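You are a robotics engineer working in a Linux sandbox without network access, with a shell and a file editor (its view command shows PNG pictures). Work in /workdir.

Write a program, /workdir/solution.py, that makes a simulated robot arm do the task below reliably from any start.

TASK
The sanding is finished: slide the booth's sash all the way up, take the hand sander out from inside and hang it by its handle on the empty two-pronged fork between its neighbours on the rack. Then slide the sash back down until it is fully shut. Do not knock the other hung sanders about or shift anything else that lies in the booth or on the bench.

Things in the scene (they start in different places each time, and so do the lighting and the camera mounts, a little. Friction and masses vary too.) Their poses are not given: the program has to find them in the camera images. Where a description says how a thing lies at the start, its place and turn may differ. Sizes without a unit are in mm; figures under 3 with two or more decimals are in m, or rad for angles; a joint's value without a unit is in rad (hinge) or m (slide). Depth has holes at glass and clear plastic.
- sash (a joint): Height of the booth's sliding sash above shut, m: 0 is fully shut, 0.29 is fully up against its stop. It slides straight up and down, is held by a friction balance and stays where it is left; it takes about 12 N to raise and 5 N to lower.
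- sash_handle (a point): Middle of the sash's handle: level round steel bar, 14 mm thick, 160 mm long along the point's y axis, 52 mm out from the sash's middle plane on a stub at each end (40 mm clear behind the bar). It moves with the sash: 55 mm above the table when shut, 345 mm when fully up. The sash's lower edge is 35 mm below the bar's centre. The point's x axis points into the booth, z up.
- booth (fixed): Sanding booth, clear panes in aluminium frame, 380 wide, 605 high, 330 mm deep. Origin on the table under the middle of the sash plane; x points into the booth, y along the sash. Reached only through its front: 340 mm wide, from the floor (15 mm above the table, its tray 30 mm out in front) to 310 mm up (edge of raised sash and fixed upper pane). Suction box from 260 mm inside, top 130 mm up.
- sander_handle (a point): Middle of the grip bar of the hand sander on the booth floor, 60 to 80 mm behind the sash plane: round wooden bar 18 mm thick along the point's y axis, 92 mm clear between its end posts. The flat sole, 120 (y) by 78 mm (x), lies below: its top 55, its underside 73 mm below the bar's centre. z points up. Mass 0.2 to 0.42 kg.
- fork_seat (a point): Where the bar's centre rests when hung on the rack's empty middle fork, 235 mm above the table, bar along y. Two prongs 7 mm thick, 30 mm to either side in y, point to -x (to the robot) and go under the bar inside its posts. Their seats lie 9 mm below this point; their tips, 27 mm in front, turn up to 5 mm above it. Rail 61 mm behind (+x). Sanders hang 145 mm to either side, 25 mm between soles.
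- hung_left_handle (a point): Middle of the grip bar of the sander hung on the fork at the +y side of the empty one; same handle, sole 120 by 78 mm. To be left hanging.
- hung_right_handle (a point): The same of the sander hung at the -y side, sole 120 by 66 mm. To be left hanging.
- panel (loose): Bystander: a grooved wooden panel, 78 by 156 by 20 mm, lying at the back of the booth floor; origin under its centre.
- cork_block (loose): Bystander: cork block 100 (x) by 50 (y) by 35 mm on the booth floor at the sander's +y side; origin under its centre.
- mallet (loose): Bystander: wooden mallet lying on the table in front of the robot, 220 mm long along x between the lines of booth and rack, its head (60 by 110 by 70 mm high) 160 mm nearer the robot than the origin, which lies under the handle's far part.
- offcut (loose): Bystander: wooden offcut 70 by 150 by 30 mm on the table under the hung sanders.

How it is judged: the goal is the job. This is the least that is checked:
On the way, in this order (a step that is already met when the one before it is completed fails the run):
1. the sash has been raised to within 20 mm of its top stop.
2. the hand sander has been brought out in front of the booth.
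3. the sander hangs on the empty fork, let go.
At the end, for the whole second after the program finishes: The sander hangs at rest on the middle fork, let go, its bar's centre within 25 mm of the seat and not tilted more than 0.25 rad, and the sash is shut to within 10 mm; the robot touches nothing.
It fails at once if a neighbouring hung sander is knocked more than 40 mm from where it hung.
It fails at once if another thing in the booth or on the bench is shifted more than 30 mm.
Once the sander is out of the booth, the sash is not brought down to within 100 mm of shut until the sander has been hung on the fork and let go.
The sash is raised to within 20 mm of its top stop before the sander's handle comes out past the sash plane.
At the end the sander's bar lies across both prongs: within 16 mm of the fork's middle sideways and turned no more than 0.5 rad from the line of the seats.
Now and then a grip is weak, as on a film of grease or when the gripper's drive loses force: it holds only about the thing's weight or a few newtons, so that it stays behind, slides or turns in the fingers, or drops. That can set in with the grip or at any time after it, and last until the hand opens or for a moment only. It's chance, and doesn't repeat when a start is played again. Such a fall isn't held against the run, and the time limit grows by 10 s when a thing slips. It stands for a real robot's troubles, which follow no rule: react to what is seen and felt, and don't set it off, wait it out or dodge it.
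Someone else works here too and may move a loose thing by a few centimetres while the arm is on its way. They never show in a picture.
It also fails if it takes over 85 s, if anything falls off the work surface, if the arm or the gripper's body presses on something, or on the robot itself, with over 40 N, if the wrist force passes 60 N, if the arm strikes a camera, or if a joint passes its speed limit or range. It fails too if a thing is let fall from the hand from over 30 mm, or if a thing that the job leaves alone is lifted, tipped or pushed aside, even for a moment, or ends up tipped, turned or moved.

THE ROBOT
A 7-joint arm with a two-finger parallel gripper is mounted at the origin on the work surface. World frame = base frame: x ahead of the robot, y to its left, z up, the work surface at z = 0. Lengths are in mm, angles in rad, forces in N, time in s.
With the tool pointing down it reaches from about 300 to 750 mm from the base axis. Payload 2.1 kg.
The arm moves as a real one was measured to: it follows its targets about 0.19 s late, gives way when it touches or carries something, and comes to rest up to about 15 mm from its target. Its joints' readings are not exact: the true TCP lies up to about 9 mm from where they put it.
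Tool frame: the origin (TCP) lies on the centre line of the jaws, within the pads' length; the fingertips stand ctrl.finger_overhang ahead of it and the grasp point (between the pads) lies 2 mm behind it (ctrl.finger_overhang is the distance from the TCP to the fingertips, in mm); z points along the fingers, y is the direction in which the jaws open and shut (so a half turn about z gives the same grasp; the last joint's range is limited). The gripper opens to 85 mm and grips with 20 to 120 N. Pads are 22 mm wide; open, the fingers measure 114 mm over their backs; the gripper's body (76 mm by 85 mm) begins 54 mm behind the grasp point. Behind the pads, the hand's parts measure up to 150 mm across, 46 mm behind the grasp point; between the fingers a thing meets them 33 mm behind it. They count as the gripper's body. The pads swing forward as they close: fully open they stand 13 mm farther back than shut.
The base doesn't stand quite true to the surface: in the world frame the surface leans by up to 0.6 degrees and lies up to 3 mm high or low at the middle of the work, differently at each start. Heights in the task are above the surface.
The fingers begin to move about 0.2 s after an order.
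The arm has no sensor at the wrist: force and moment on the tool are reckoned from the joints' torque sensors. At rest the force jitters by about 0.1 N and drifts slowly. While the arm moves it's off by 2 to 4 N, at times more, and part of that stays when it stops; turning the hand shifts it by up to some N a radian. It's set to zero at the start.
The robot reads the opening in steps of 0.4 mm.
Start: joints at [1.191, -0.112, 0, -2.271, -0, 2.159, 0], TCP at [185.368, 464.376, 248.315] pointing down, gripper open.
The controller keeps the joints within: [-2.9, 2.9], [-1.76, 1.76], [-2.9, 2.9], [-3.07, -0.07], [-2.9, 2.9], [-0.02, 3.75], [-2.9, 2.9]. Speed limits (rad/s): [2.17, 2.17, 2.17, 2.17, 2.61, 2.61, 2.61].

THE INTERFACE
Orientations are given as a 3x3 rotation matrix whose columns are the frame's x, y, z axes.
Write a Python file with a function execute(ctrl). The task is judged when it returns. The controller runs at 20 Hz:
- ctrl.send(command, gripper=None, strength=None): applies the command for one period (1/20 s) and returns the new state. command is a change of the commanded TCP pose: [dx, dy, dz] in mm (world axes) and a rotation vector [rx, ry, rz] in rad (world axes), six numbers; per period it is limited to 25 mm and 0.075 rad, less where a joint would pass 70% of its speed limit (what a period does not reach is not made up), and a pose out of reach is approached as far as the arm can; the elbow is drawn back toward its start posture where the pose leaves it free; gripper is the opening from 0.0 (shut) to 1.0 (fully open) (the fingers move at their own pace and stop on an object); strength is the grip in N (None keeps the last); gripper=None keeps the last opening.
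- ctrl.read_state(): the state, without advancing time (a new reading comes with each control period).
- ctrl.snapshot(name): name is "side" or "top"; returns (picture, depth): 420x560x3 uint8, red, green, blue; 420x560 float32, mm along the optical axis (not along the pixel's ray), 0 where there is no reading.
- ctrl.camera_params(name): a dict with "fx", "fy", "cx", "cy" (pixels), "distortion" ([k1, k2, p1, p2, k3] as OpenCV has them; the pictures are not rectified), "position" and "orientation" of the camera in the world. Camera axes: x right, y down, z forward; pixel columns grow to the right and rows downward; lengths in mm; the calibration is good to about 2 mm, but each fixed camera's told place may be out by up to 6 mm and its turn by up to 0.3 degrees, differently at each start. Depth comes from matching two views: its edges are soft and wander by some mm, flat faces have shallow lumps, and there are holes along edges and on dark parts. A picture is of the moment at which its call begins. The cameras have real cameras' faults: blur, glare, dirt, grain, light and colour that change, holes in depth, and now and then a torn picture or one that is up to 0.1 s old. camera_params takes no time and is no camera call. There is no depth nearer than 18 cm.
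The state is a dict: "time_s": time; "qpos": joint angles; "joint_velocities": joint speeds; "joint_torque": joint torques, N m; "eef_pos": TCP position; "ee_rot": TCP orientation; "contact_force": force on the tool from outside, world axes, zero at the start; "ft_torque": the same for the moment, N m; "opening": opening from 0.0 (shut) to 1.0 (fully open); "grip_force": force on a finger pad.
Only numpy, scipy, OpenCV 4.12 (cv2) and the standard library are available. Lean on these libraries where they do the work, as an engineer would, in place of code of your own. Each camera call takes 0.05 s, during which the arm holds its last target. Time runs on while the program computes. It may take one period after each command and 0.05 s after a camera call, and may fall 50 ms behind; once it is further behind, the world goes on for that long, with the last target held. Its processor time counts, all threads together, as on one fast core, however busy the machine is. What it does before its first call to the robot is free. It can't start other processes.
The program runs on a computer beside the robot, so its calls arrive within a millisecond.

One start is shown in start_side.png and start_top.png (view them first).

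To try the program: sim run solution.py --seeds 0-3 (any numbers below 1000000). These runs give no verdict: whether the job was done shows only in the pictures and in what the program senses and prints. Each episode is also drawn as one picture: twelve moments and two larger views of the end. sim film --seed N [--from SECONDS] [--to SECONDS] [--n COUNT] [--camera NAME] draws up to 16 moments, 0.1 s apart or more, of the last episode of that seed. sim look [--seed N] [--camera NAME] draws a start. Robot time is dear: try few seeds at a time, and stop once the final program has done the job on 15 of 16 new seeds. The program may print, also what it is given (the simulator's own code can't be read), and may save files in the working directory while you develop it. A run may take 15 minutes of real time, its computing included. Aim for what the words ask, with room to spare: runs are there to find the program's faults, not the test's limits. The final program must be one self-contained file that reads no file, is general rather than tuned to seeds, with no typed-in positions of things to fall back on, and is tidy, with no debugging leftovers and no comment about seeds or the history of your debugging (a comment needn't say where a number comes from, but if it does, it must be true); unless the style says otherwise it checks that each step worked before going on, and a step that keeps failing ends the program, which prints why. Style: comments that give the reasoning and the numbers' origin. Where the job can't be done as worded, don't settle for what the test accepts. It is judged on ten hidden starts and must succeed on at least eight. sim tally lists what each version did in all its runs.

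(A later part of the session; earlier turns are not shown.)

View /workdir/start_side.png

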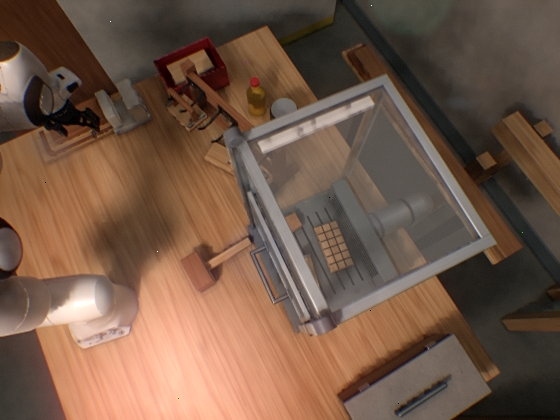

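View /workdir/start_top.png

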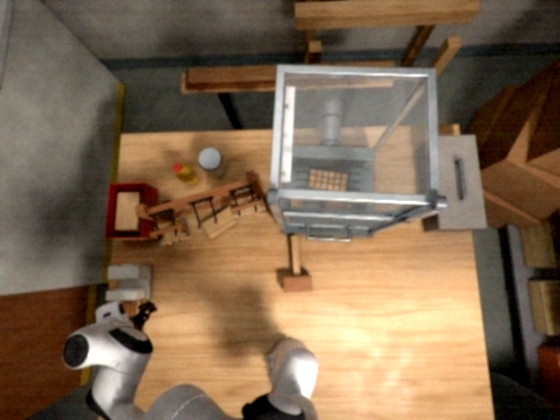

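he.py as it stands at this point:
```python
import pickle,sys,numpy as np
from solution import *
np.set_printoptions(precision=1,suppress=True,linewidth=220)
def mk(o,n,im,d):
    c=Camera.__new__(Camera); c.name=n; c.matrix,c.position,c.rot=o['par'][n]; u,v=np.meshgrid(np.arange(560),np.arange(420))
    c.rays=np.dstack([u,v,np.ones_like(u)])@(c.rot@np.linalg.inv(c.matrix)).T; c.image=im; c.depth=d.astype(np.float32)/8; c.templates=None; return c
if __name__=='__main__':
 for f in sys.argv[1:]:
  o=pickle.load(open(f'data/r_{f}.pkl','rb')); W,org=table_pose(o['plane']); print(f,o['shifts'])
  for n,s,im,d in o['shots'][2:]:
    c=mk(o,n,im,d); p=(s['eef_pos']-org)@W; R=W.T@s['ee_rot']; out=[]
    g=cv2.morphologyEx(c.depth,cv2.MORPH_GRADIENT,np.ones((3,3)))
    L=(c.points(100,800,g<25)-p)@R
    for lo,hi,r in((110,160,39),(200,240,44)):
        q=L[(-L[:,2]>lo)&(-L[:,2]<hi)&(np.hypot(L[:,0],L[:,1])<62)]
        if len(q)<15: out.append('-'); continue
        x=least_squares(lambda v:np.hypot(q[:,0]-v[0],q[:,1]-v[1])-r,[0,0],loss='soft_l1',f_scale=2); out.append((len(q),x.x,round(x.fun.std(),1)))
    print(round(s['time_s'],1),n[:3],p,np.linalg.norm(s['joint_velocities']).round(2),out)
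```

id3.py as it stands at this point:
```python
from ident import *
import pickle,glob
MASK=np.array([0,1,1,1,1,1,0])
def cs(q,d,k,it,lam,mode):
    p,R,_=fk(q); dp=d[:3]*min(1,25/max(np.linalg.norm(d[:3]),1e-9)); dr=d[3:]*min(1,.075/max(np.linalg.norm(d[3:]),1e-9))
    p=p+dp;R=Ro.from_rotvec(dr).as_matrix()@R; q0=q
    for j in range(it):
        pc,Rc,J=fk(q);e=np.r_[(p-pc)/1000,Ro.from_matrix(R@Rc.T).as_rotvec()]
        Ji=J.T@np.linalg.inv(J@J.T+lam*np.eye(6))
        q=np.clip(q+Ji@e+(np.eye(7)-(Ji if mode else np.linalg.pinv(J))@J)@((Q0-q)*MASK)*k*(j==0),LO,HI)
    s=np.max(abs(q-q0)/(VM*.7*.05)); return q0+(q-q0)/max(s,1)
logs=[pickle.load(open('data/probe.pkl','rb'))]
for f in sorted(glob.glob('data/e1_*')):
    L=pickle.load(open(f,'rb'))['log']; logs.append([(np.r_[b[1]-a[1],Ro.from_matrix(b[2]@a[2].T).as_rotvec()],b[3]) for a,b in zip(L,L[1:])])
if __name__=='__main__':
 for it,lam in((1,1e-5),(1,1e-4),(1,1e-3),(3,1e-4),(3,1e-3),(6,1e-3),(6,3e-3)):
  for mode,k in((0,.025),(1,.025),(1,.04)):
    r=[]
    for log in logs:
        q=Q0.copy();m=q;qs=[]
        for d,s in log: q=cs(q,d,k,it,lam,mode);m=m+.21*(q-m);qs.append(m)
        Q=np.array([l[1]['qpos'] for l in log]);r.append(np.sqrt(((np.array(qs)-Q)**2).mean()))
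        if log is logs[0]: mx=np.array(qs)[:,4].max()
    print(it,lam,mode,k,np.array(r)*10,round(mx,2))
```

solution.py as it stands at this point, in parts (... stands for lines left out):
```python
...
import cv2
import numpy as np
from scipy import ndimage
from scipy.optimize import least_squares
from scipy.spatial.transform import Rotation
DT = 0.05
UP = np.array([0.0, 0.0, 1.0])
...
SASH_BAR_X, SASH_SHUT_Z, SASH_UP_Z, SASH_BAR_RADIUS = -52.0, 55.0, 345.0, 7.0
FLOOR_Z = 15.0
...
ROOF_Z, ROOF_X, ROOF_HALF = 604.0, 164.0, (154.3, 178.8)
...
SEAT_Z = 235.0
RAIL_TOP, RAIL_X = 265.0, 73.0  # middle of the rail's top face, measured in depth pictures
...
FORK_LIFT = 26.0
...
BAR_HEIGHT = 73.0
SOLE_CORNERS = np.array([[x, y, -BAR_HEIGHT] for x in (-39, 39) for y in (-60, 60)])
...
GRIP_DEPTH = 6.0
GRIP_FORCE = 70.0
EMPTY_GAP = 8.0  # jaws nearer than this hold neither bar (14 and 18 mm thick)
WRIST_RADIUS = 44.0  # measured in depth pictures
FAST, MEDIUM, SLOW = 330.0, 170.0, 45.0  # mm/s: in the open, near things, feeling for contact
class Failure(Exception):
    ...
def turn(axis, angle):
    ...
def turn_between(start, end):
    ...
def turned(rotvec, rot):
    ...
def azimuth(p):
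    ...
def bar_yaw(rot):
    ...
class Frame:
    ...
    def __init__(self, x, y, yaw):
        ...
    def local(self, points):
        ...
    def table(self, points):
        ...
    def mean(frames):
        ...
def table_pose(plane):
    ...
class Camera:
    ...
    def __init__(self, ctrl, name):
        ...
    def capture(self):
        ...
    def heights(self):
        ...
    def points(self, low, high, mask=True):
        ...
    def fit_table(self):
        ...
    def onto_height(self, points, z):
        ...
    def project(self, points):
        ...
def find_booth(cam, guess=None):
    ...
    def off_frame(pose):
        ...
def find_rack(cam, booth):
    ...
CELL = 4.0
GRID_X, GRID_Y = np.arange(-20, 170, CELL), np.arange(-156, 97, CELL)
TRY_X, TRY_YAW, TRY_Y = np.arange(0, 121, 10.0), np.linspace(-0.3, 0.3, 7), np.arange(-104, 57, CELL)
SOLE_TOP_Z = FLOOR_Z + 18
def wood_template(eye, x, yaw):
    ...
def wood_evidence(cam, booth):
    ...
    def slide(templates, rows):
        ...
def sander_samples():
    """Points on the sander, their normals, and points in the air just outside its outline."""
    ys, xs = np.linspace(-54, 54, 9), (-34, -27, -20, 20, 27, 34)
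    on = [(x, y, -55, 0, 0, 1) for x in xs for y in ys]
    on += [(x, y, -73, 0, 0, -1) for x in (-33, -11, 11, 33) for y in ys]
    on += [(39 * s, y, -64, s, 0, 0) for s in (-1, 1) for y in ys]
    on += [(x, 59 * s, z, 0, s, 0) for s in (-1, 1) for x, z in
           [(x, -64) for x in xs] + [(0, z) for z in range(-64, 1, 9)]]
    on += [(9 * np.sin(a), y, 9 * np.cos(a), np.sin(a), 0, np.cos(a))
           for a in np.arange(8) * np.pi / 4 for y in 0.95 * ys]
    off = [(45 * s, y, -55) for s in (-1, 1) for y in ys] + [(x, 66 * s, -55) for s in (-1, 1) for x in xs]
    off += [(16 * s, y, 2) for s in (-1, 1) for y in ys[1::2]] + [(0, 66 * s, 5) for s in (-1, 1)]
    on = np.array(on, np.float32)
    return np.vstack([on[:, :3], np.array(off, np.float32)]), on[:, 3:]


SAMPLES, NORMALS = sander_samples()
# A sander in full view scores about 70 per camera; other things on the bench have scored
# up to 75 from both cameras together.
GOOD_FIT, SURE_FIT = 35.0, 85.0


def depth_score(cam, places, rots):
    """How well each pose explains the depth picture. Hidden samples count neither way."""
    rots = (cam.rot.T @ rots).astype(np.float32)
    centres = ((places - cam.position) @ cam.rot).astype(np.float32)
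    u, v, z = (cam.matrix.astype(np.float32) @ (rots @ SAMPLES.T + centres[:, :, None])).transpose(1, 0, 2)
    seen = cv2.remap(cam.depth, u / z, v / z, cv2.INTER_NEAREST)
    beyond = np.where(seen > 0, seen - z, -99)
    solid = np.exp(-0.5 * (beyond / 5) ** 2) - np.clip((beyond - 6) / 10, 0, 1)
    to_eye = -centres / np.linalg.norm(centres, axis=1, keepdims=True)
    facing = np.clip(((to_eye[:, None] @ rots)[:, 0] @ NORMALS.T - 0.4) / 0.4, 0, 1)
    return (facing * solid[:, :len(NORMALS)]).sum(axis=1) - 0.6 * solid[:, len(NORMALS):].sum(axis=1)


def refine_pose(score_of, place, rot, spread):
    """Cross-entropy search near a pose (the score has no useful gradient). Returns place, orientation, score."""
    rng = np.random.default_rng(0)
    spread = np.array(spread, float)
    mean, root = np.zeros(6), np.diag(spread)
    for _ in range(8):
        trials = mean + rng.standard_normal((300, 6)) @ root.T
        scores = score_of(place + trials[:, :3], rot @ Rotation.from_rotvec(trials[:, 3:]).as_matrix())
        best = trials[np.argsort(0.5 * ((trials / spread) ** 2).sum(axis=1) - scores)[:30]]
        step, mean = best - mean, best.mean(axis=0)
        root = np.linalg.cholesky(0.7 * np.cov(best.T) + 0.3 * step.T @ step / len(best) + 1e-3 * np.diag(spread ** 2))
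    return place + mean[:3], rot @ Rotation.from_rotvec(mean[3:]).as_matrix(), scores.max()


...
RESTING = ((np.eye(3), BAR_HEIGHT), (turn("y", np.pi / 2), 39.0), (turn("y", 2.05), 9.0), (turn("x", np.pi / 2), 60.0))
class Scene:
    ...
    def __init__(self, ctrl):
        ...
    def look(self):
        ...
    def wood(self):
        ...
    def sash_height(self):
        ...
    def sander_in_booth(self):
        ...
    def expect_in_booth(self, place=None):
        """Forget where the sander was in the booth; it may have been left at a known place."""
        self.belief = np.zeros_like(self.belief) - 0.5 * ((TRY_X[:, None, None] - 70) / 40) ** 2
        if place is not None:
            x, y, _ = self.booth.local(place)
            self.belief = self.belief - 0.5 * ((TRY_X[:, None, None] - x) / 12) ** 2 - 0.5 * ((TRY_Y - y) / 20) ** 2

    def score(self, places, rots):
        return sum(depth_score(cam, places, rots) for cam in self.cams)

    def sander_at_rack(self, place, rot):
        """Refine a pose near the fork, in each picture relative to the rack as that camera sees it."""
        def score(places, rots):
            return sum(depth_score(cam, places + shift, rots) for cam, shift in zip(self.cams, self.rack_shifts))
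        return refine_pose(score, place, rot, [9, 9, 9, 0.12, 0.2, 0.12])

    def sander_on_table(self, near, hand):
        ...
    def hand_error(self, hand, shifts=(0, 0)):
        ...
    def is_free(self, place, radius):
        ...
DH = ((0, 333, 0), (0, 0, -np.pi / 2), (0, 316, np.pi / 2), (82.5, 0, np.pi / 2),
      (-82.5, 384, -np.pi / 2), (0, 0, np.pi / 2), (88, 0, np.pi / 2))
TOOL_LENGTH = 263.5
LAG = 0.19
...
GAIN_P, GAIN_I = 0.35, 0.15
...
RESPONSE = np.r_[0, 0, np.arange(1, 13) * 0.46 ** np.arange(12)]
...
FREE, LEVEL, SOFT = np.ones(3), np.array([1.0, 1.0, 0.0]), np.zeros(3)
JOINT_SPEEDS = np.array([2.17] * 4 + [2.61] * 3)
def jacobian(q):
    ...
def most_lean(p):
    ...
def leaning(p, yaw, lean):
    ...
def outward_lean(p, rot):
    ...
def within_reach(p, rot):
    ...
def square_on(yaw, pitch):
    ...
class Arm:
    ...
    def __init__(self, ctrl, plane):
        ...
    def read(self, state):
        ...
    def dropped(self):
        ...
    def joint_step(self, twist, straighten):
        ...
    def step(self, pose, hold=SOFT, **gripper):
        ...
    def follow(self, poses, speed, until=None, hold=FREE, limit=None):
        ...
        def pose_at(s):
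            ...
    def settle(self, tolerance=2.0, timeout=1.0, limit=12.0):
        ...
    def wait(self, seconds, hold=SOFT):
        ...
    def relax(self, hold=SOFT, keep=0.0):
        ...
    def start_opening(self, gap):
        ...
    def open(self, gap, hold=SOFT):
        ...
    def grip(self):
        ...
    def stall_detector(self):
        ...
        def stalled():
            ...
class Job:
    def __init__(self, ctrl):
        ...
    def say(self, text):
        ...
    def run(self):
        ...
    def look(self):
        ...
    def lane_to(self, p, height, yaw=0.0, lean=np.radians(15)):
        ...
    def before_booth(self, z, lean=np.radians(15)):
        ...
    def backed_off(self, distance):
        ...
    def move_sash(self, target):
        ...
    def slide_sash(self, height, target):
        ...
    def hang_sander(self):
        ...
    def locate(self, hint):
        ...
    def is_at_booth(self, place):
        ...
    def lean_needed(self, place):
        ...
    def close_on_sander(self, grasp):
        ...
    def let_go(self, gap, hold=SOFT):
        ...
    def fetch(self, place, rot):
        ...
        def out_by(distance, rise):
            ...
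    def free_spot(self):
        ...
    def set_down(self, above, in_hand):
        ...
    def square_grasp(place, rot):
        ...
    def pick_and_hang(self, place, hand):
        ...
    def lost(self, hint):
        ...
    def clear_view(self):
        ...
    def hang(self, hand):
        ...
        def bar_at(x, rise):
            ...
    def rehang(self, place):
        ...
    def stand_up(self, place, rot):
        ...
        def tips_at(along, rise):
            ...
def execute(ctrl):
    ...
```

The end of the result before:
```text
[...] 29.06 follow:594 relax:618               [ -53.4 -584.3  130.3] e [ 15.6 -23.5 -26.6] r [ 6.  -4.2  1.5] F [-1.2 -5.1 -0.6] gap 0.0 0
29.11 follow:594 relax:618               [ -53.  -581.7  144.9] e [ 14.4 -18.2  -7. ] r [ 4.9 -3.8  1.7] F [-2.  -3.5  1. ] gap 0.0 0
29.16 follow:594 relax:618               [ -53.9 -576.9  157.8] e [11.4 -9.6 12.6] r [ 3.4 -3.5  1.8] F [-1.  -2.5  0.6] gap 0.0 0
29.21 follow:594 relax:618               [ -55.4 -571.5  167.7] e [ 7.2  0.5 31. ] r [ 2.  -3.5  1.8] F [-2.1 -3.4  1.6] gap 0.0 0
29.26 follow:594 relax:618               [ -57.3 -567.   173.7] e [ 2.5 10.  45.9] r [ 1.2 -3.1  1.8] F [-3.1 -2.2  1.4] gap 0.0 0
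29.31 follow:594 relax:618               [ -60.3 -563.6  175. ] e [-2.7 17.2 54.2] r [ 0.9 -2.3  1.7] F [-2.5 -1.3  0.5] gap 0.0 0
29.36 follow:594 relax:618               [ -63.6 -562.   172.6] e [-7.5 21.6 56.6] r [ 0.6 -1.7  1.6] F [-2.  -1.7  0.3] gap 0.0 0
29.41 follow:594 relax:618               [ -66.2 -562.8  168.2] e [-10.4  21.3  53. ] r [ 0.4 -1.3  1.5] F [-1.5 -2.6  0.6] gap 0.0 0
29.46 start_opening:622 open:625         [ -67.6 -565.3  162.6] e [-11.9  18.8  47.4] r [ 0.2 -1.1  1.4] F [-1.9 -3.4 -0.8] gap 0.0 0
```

```bash
cd /workdir; cat > ov.py <<'E'
from he import *
rows=[]
for f,t in [a.split(':') for a in sys.argv[1:]]:
    o=pickle.load(open(f'data/r_{f}.pkl','rb')); W,org=table_pose(o['plane']); row=[]
    sh=[x for x in o['shots'] if abs(x[1]['time_s']-float(t))<.5][:2]; cams=[mk(o,n,im,d) for n,s,im,d in sh]
    sc=Scene.__new__(Scene); sc.cams=cams; sc.rack=Frame(*o['K']); sc.rack_shifts=o['shifts']
    s=sh[1][1]; p=(s['eef_pos']-org)@W; R=s['ee_rot']
    if p[2]>200: shf=o['shifts']; pl,ro,q=sc.sander_at_rack(p-6*R[:,2],sc.rack.rot)
    else:
        shf=(0,0)
        for c,x in zip(cams,o['shots']): c.first_depth=x[3]/8.
        pl,ro,q=sc.sander_on_table(p,(p,R))
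    print(f,t,[((x[1]['eef_pos']-org)@W) for x in sh],'he',sc.hand_error((p,R),shf),(pl-p)@R,q)
    for c,k in zip(cams,shf):
        u=c.project(pl+k); a=(u-45).astype(int); K=5
        h=cv2.applyColorMap(np.clip((np.nan_to_num(c.heights(),neginf=0)-pl[2]+90)/300*255,0,255).astype(np.uint8),cv2.COLORMAP_TURBO)
        for im in (c.image[...,::-1],h):
            im=cv2.resize(im[a[1]:a[1]+90,a[0]:a[0]+90],None,fx=K,fy=K,interpolation=cv2.INTER_CUBIC)
            def dot(P,col):
                for v in (c.project(np.array(P)+k)-a+.5)*K: cv2.circle(im,tuple(v.astype(int)),2,col,-1)
            dot(pl+np.array([[x,y,-55] for x in(-39,39) for y in(-60,60)]+[[0,-58,5],[0,58,5],[0,0,5]])@ro.T,(0,255,0))
            dot(p+np.array([[0,y,-z] for y,z in((0,0),(-60,60),(60,60),(-20,10),(20,10))])@R.T,(255,0,255)); row.append(im)
    rows.append(np.hstack(row))
cv2.imwrite('pics/o.png',np.vstack(rows))
E
python3 ov.py 4723:23.6 4723:31.4 5129:23.7 5129:31.6
```

View /workdir/pics/o.png

```text
4723 23.6 [array([341.2, 248.8, 157.3]), array([342. , 249.4, 157.1])] he [ 0.4 -2.5  0. ] [13.3 16.5 85.2] 109.17027
4723 31.4 [array([ 389.2, -256.3,  254.2]), array([ 388.4, -257.7,  252.9])] he [-5.8 -3.7  0. ] [-18.2  -2.8  -2.4] 81.6523
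5129 23.7 [array([378.3, 249.9, 161. ]), array([379.2, 250.6, 161.3])] he [-1.1 10.6  0. ] [-4.3 28.2 85.1] 102.07974
5129 31.6 [array([ 457.7, -278.7,  253. ]), array([ 457.6, -279.3,  252.4])] he [-1.   9.9  0. ] [-9.9  6.1 -2.8] 64.7324
```

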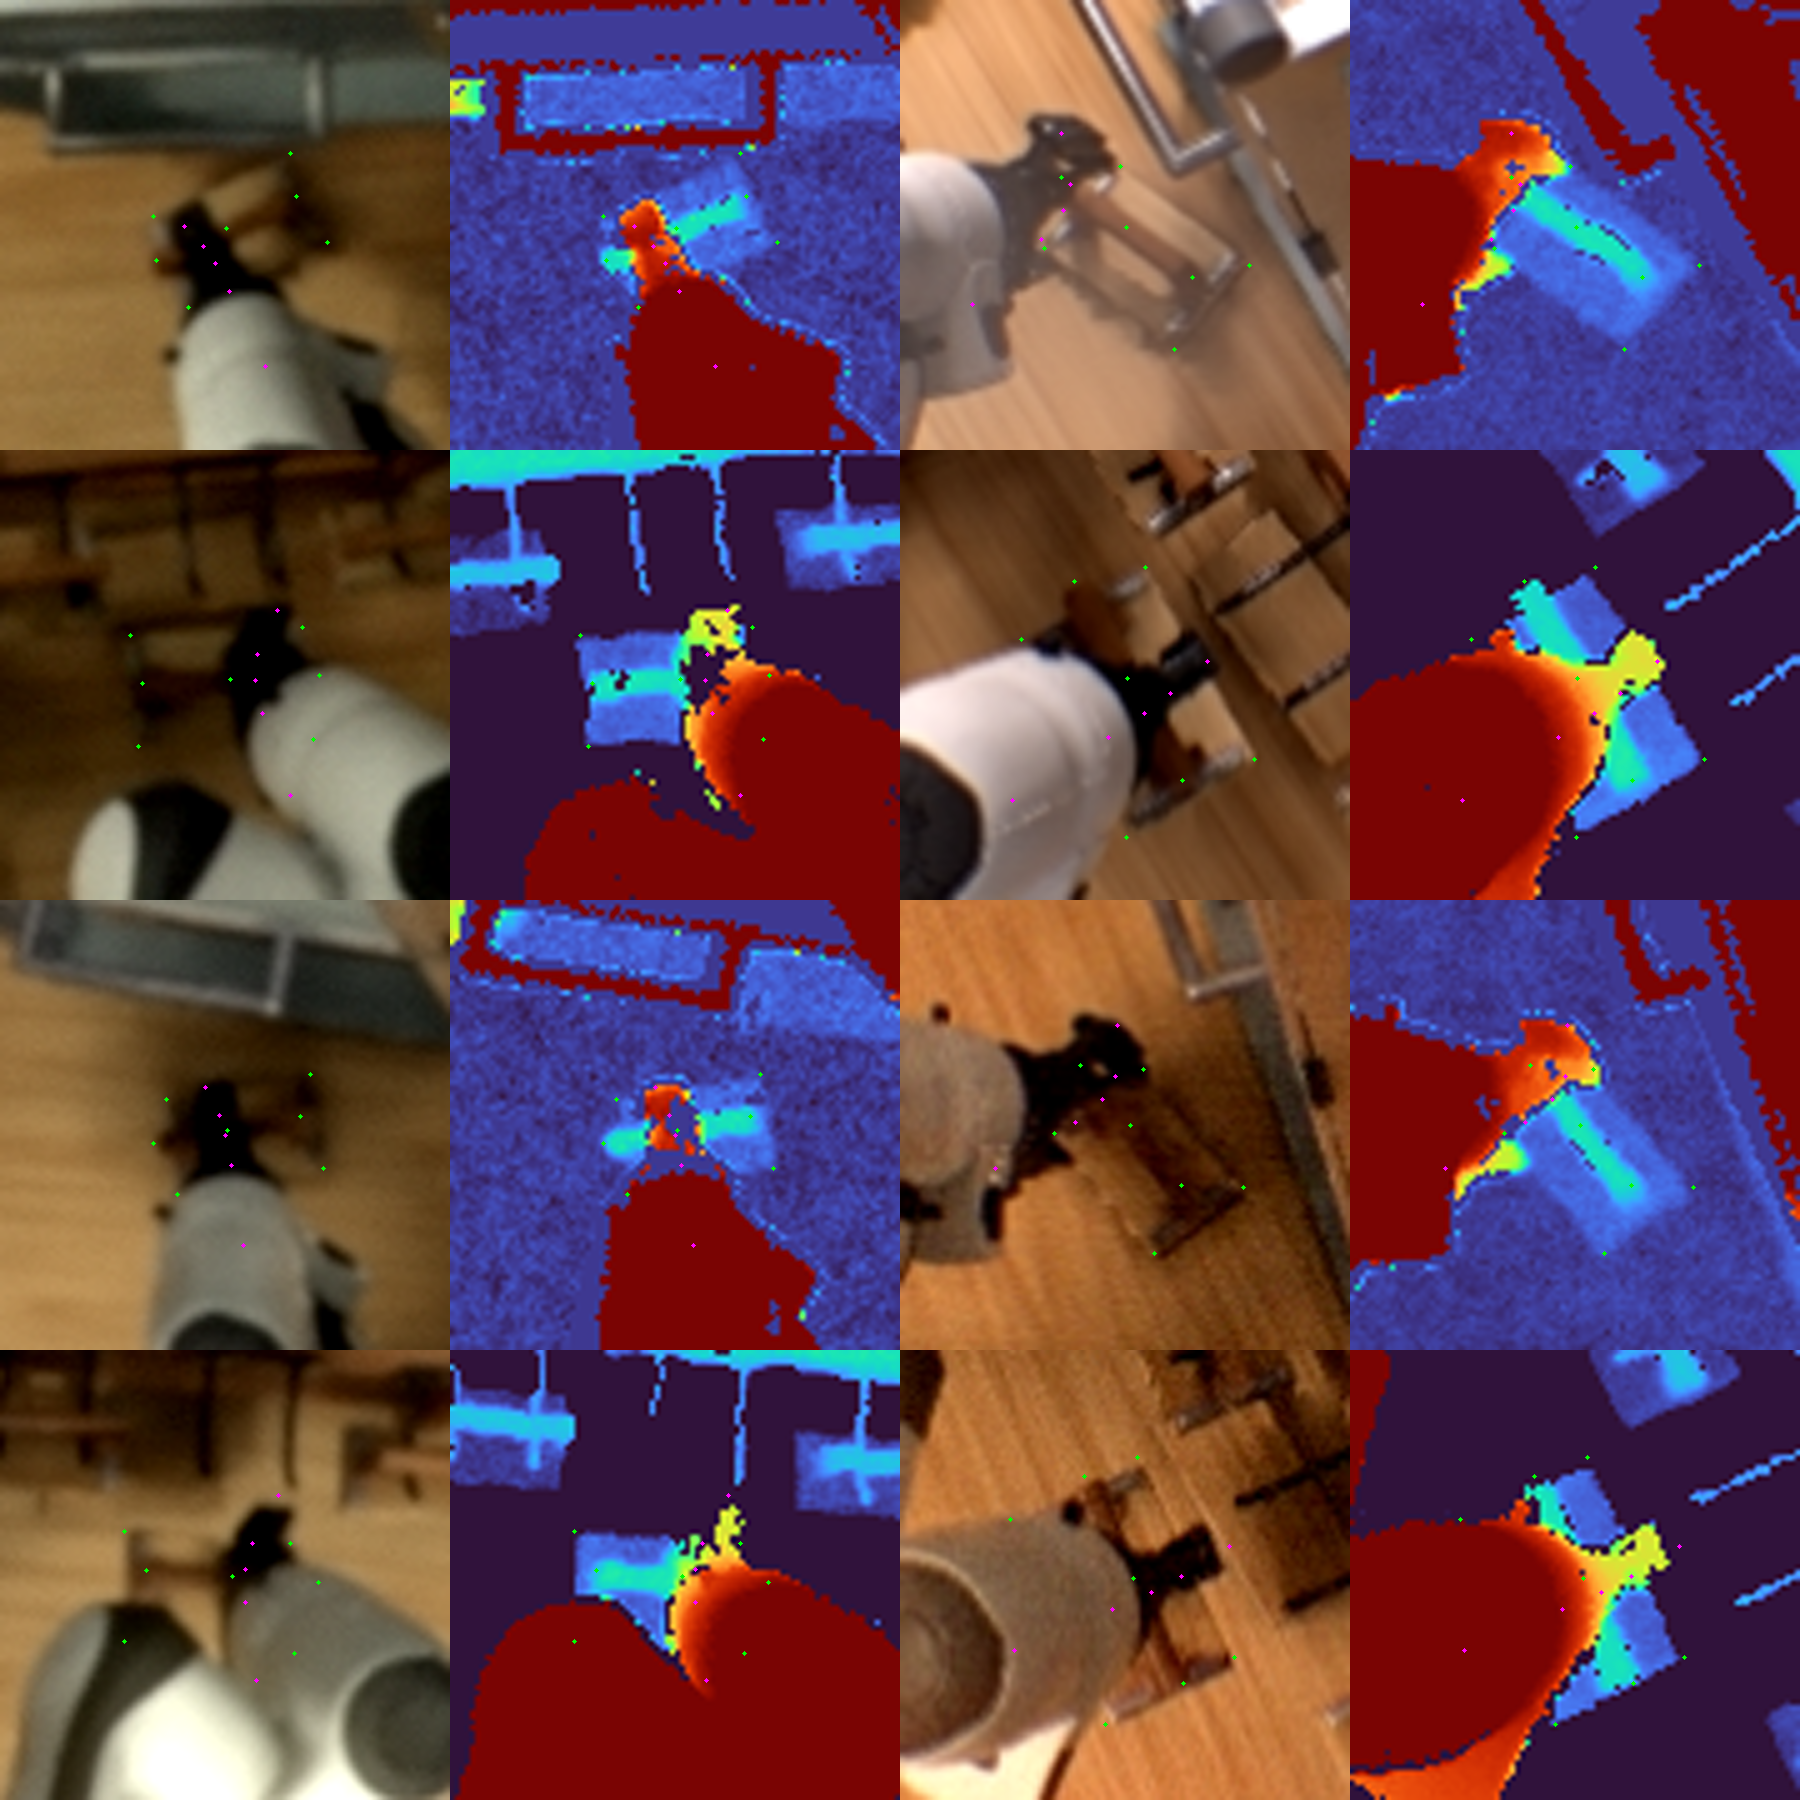

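```bash
cd /workdir; python3 - <<'E'
exec(open('ed.py').read())
rep("ys, xs = np.linspace(-54, 54, 9), (-34, -27, -20, 20, 27, 34)","ys, xs = np.array([-57, -52, -39, -20, 0, 20, 39, 52, 57]), (-36, -29, -21, 21, 29, 36)")
rep("off = [(45 * s, y, -55) for s in (-1, 1) for y in ys] + [(x, 66 * s, -55) for s in (-1, 1) for x in xs]","off = [(43 * s, y, -55) for s in (-1, 1) for y in ys] + [(x, y, -55) for y in (-68, -63, 63, 68) for x in xs]")
rep("[(0, 66 * s, 5) for s in (-1, 1)]","[(0, y, 5) for y in (-68, -63, 63, 68)]")
between("def depth_score(","    rots = (cam.rot.T",'''def depth_score(cam, places, rots, credit=0.0):
    """How well each pose explains the depth picture. Samples hidden behind the arm earn only the credit."""
''')
rep("    return (facing * solid[:, :len(NORMALS)]).sum(axis=1) - 0.6 * solid[:, len(NORMALS):].sum(axis=1)",
"""    hidden, n = credit * (beyond < -70), len(NORMALS)
    return (facing * (hidden + solid)[:, :n]).sum(axis=1) + 0.6 * (hidden - solid)[:, n:].sum(axis=1)""")
rep('''(the score has no useful gradient). Returns place, orientation, score."""''','''(the score has no useful gradient). Returns place, orientation, score.

    Hidden samples get about what a seen one earns, or the fit would creep out from behind the hand.
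    """''')
rep("rot @ Rotation.from_rotvec(trials[:, 3:]).as_matrix())","rot @ Rotation.from_rotvec(trials[:, 3:]).as_matrix(), CREDIT)")
rep("    return place + mean[:3], rot @ Rotation.from_rotvec(mean[3:]).as_matrix(), scores.max()","    place, rot = place + mean[:3], rot @ Rotation.from_rotvec(mean[3:]).as_matrix()\n    return place, rot, score_of(place[None], rot[None], 0.0)[0]")
rep("def refine_pose(","CREDIT=0.6\ndef refine_pose(")
rep('''    def score(self, places, rots):
        return sum(depth_score(cam, places, rots) for''','''    def score(self, places, rots, credit=0.0):
        return sum(depth_score(cam, places, rots, credit) for''')
rep("        def score(places, rots):\n            return sum(depth_score(cam, places + shift, rots) for","        def score(places, rots, credit):\n            return sum(depth_score(cam, places + shift, rots, credit) for")
save()
E
cat > t4.py <<'E'
from he import *; import solution as S
for cr in (0,.4,.6,.8):
  S.CREDIT=cr;out=[];real=[]
  for f in (4723,5129,5386,5667):
    o=pickle.load(open(f'data/r_{f}.pkl','rb')); W,org=table_pose(o['plane'])
    sc=Scene.__new__(Scene); sc.rack=K=Frame(*o['K']); sc.rack_shifts=o['shifts']
    sc.cams=[mk(o,n,im,d) for n,s,im,d in o['shots'][-2:]]
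    p0,r0,q0=sc.sander_at_rack(K.table([0,0,235]),K.rot)
    for sg in (-1,1):
        sc.cams=[mk(o,n,im,d) for n,s,im,d in o['shots'][-2:]]
        for c in sc.cams: cv2.circle(c.depth,tuple(c.project(p0+K.rot@[-10,-45*sg,-50]).astype(int)),int(62*c.matrix[0,0]/1080),600,-1)
        p,r,q=sc.sander_at_rack(p0+[3,0,-3],K.rot); out.append(np.r_[(p-p0)@K.rot*[1,sg,1],100*turn_between(r0,r)*[sg,1,sg],q0,q])
    sh=[x for x in o['shots'] if abs(K.local((x[1]['eef_pos']-org)@W)-[-85,0,255]).max()<20]
    sc.cams=[mk(o,n,im,d) for n,s,im,d in sh[:2]]; s=sh[1][1]; p=(s['eef_pos']-org)@W; R=s['ee_rot']; h=sc.hand_error((p,R),o['shifts'])
    pl,ro,q=sc.sander_at_rack(p+R@(h-[0,0,6]),K.rot); real.append(np.r_[(pl-p)@R-h,100*turn_between(K.rot,ro),q])
  print(cr,np.mean(out,0),np.std(out,0),*real,sep='  ')
E
python3 t4.py
cat > probe_body.py <<'E'

import pickle
def execute(ctrl):
    log=[]; send=ctrl.send
    class P:
        def send(s,d,**k): st=send(d,**k); log.append((np.array(d),st)); return st
        read_state=staticmethod(ctrl.read_state)
    a=Arm(P(),np.zeros(3)); rng=np.random.default_rng(0)
    for c,dy in (([130,440,280],-.5),([110,470,200],.4)):
        h=square_on(1.3+dy,.33); a.follow([(np.array(c,float),h)],FAST,hold=SOFT); a.wait(.5)
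        for i in range(11):
            a.follow([(c+rng.uniform(-1,1,3)*(40 if i%3 else 14),turned(rng.normal(size=3)*.05*(i%4==3),h))],(170,85,330,45)[i%4],hold=SOFT); a.wait(.5)
    pickle.dump(log,open('data/probe2.pkl','wb'))
E
cat solution.py probe_body.py > probe.py; sim run probe.py --seeds 2 | head -3
```

```text
0  [  2.1  -2.3  -1.2   3.8   1.    5.3 124.5  58.1]  [2.4 1.9 1.3 4.4 2.7 5.3 8.1 6.4]  [-12.7   2.3  -3.1  -9.8   4.7  -4.5  92.7]  [-7.  -2.2 -3.9  3.1 10.   2.7 70.5]  [ 0.6  1.5 -3.3 -4.3  2.6 -3.6 85.2]  [ 7.3  1.4 -4.5 -2.4  2.3  6.8 44.8]
0.4  [  0.9  -2.1  -0.8   3.5  -0.3   3.2 122.3  57.3]  [1.3 2.1 0.7 3.3 2.6 3.7 8.8 8.2]  [-13.6   2.   -3.7 -10.9   5.8  -4.1  90.4]  [-8.3 -1.3 -3.7  1.9  8.4  2.2 65.7]  [ 0.6  2.  -3.3 -4.4  2.2 -2.7 83. ]  [ 4.9  2.7 -4.3 -4.5  2.5  9.  38.2]
0.6  [  0.7  -2.6  -0.9   3.6   0.    1.8 123.4  56.3]  [0.8 2.1 0.7 2.9 3.  2.7 9.1 7.1]  [-13.6   2.1  -3.7 -11.    6.   -4.2  90.1]  [-8.9 -0.9 -4.2  1.5  7.8  1.9 68.4]  [ 0.6  2.5 -3.1 -4.6  1.9 -1.8 84.9]  [ 5.5  2.4 -3.6 -4.8  4.8  6.9 39.7]
0.8  [  0.7  -3.4  -1.3   4.6   1.    2.  121.4  55.7]  [0.4 2.3 0.9 3.7 4.1 2.5 7.9 6.7]  [-14.    1.9  -4.  -11.5   6.5  -4.1  90. ]  [-12.8  35.8  -4.8  -8.2  59.1  -4.7   6.2]  [ 0.6  2.7 -3.3 -5.3  1.7 -1.  81.3]  [-51.5  12.  -11.2  21.9   5.6  25.7  12.7]
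seed 2: ran (29.75 s)
  peaks (forces smoothed over 0.04 s; joint_speed as a share of its limit): {'wrist_N': 1.68, 'joint_speed': 0.61}
seed 2 drawn, picture: /workdir/pics/film_39_2.png
```

```bash
cd /workdir; cat > id6.py <<'E'
from id3 import *
from scipy.signal import lfilter
from scipy.optimize import least_squares
np.set_printoptions(precision=3)
def prep(log):
    # commanded pose by summing the sent steps; commanded joints = measured + J^+ (pose error)
    p,R,_=fk(Q0);E=[];Js=[];dq=[]
    for d,s in log:
        p=p+d[:3];R=Ro.from_rotvec(d[3:]).as_matrix()@R;J=fk(s['qpos'])[2];Js.append(J)
        dq.append(np.linalg.pinv(J,.02)@np.r_[d[:3]/1000,d[3:]])
    C=np.cumsum([l[0][:3] for l in log],0)+fk(Q0)[0];P=np.array([l[1]['eef_pos'] for l in log])
    return C,P,np.array(Js),np.array(dq)
C,P,J,dq=prep(pickle.load(open('data/probe2.pkl','rb')))
def filt(x,d,a):
    x0=x[0]; x=x-x0; n=int(d); fr=d-n; x=lfilter([0]*n+[1-fr,fr],[1],x,axis=0)
    for t in (a,a): x=lfilter([1-t],[1,-t],x,axis=0)
    return x+x0
KQ=np.array([40,30,50,25,35,25,10.])
def model(v,mode):
    f=abs(v[2:9]); kx,kr=abs(v[9:11])
    Ki=np.linalg.inv(np.diag(KQ)+J.transpose(0,2,1)@np.diag([kx*400]*3+[kr*15]*3)@J) if mode else np.tile(np.diag(1/KQ),(len(J),1,1))
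    w=np.einsum('tii->ti',Ki)*f*abs(v[11]); s=np.zeros(7);S=[]
    for t in range(len(dq)): s=np.clip(s+dq[t]/w[t],-1,1);S.append(s)
    off=(J[:,:3]@Ki@(np.array(S)*f)[...,None])[...,0]*1000
    return filt(C-off,abs(v[0]),v[1])
r=least_squares(lambda v:(P-filt(C,abs(v[0]),v[1])).ravel(),[2,.46]);print('linear',r.x,r.fun.std(),abs(r.fun).max())
for mode in(0,1):
    r=least_squares(lambda v:np.r_[(P-model(v,mode)).ravel(),(v[9:12]-1)*3],np.r_[1.5,.5,np.full(7,.4),1,1,1]);print(mode,r.x,r.fun.std(),abs(r.fun).max())
V=np.linalg.norm(np.diff(C,axis=0),axis=1)
ends=[t for t in range(10,len(V)-1) if V[t-8:t].max()<.3 and V[t+1]>.3]
M=model(r.x,1)
for t in ends: print((P-C)[t].round(1),(P-M)[t].round(1))
E
OMP_NUM_THREADS=1 python3 id6.py
```

```text
linear [3.052 0.463] 2.9993368993923335 10.472157719657815
0 [ 3.2    0.383  0.128  0.15   0.     0.125  0.609  0.277 -4.624  1.     1.     2.387] 2.4506339643526514 8.396546420192294
1 [ 3.576  0.224  1.567  1.389  0.     1.927  3.639  1.509 -3.964  2.65  -0.002  0.53 ] 1.725833376688046 7.075528121489583
[-1.5  2.1 -0.7] [-0.6  0.2 -0.3]
[-0.8  1.9 -0.6] [ 0.1 -0.  -0.2]
[ 1.3 -0.7 -0. ] [ 2.1 -2.6  0.4]
[ 1.2 -0.6  0.1] [ 2.  -2.6  0.5]
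[ 0.8 -3.1 -0.2] [ 3.1 -0.3 -1.2]
[ 0.8 -3.1 -0.5] [ 3.1 -0.2 -1.5]
[2.6 6.6 0.7] [-1.7  0.7  2.4]
[2.1 6.5 0.4] [-2.3  0.6  2.1]
[ 2.5 -3.3  2.3] [ 0.9 -1.1 -1.2]
[ 2.4 -3.3  2.3] [ 0.8 -1.1 -1.2]
[ 4.7  2.9 -0.2] [1.  0.8 3.3]
[ 4.4  2.9 -0.3] [0.7 0.8 3.3]
[-3.1 -2.1  1.2] [-1.2 -0.4 -2.6]
[-3.1 -2.1  1.2] [-1.1 -0.4 -2.6]
[ 3.5  2.6 -1.5] [0.5 0.6 2. ]
[ 3.5  2.5 -1.5] [0.5 0.6 2. ]
[ 5.8  3.3 -0.7] [1.9 1.  0.3]
[ 5.8  3.3 -0.7] [1.8 1.  0.3]
[-3.8 -1.3 -0.1] [-1.1  0.6 -0.5]
[-3.6 -1.3 -0.6] [-1.   0.6 -1. ]
[-2.6  1.9 -1.2] [-1.  -0.1 -0.8]
[-2.6  1.9 -1. ] [-1.  -0.1 -0.6]
[-2.8  1.1 -2.6] [-0.9 -1.1 -2. ]
[-2.7  1.1 -2.3] [-0.9 -1.1 -1.7]
[ 1.2 -6.5  1.2] [ 1.   0.6 -2. ]
[ 1.1 -6.4  1.2] [ 1.   0.6 -1.9]
[-1.9 -6.3  1.7] [-2.1  0.7 -1.6]
[-1.8 -6.2  1.6] [-2.1  0.8 -1.7]
[-0.  -4.6  1.7] [-0.5  1.5 -1. ]
[ 0.1 -4.6  1.6] [-0.4  1.4 -1.2]
[5.3 6.2 0.4] [ 4.4 -0.6  3.4]
[4.7 6.1 0.1] [ 3.8 -0.8  3. ]
[ 2.7 -2.3  3.7] [ 1.5 -0.5  0.3]
[ 2.6 -2.3  3.7] [ 1.5 -0.4  0.3]
[-0.6 -6.2  0.3] [-0.   0.5 -3.2]
[-0.6 -5.8  0.6] [-0.   0.8 -2.9]
[ 0.8  6.1 -0.3] [-1.4 -0.   2.3]
[ 0.9  6.  -0.3] [-1.2 -0.1  2.3]
[ 1.8 -2.5  1.9] [ 2.2 -1.6 -1.2]
[ 1.8 -2.5  1.9] [ 2.2 -1.6 -1.2]
[ 2.9  2.3 -1.2] [ 1.5 -0.7  0.5]
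[ 2.9  2.2 -1.2] [ 1.5 -0.7  0.5]
[ 4.2  2.3 -1.6] [5.  0.5 1.7]
[ 4.2  2.3 -1.7] [5.  0.4 1.6]
[ 4.  -2.7  2.5] [ 2.7 -2.4  0.9]
[ 4.  -2.7  2.6] [ 2.7 -2.4  0.9]
```

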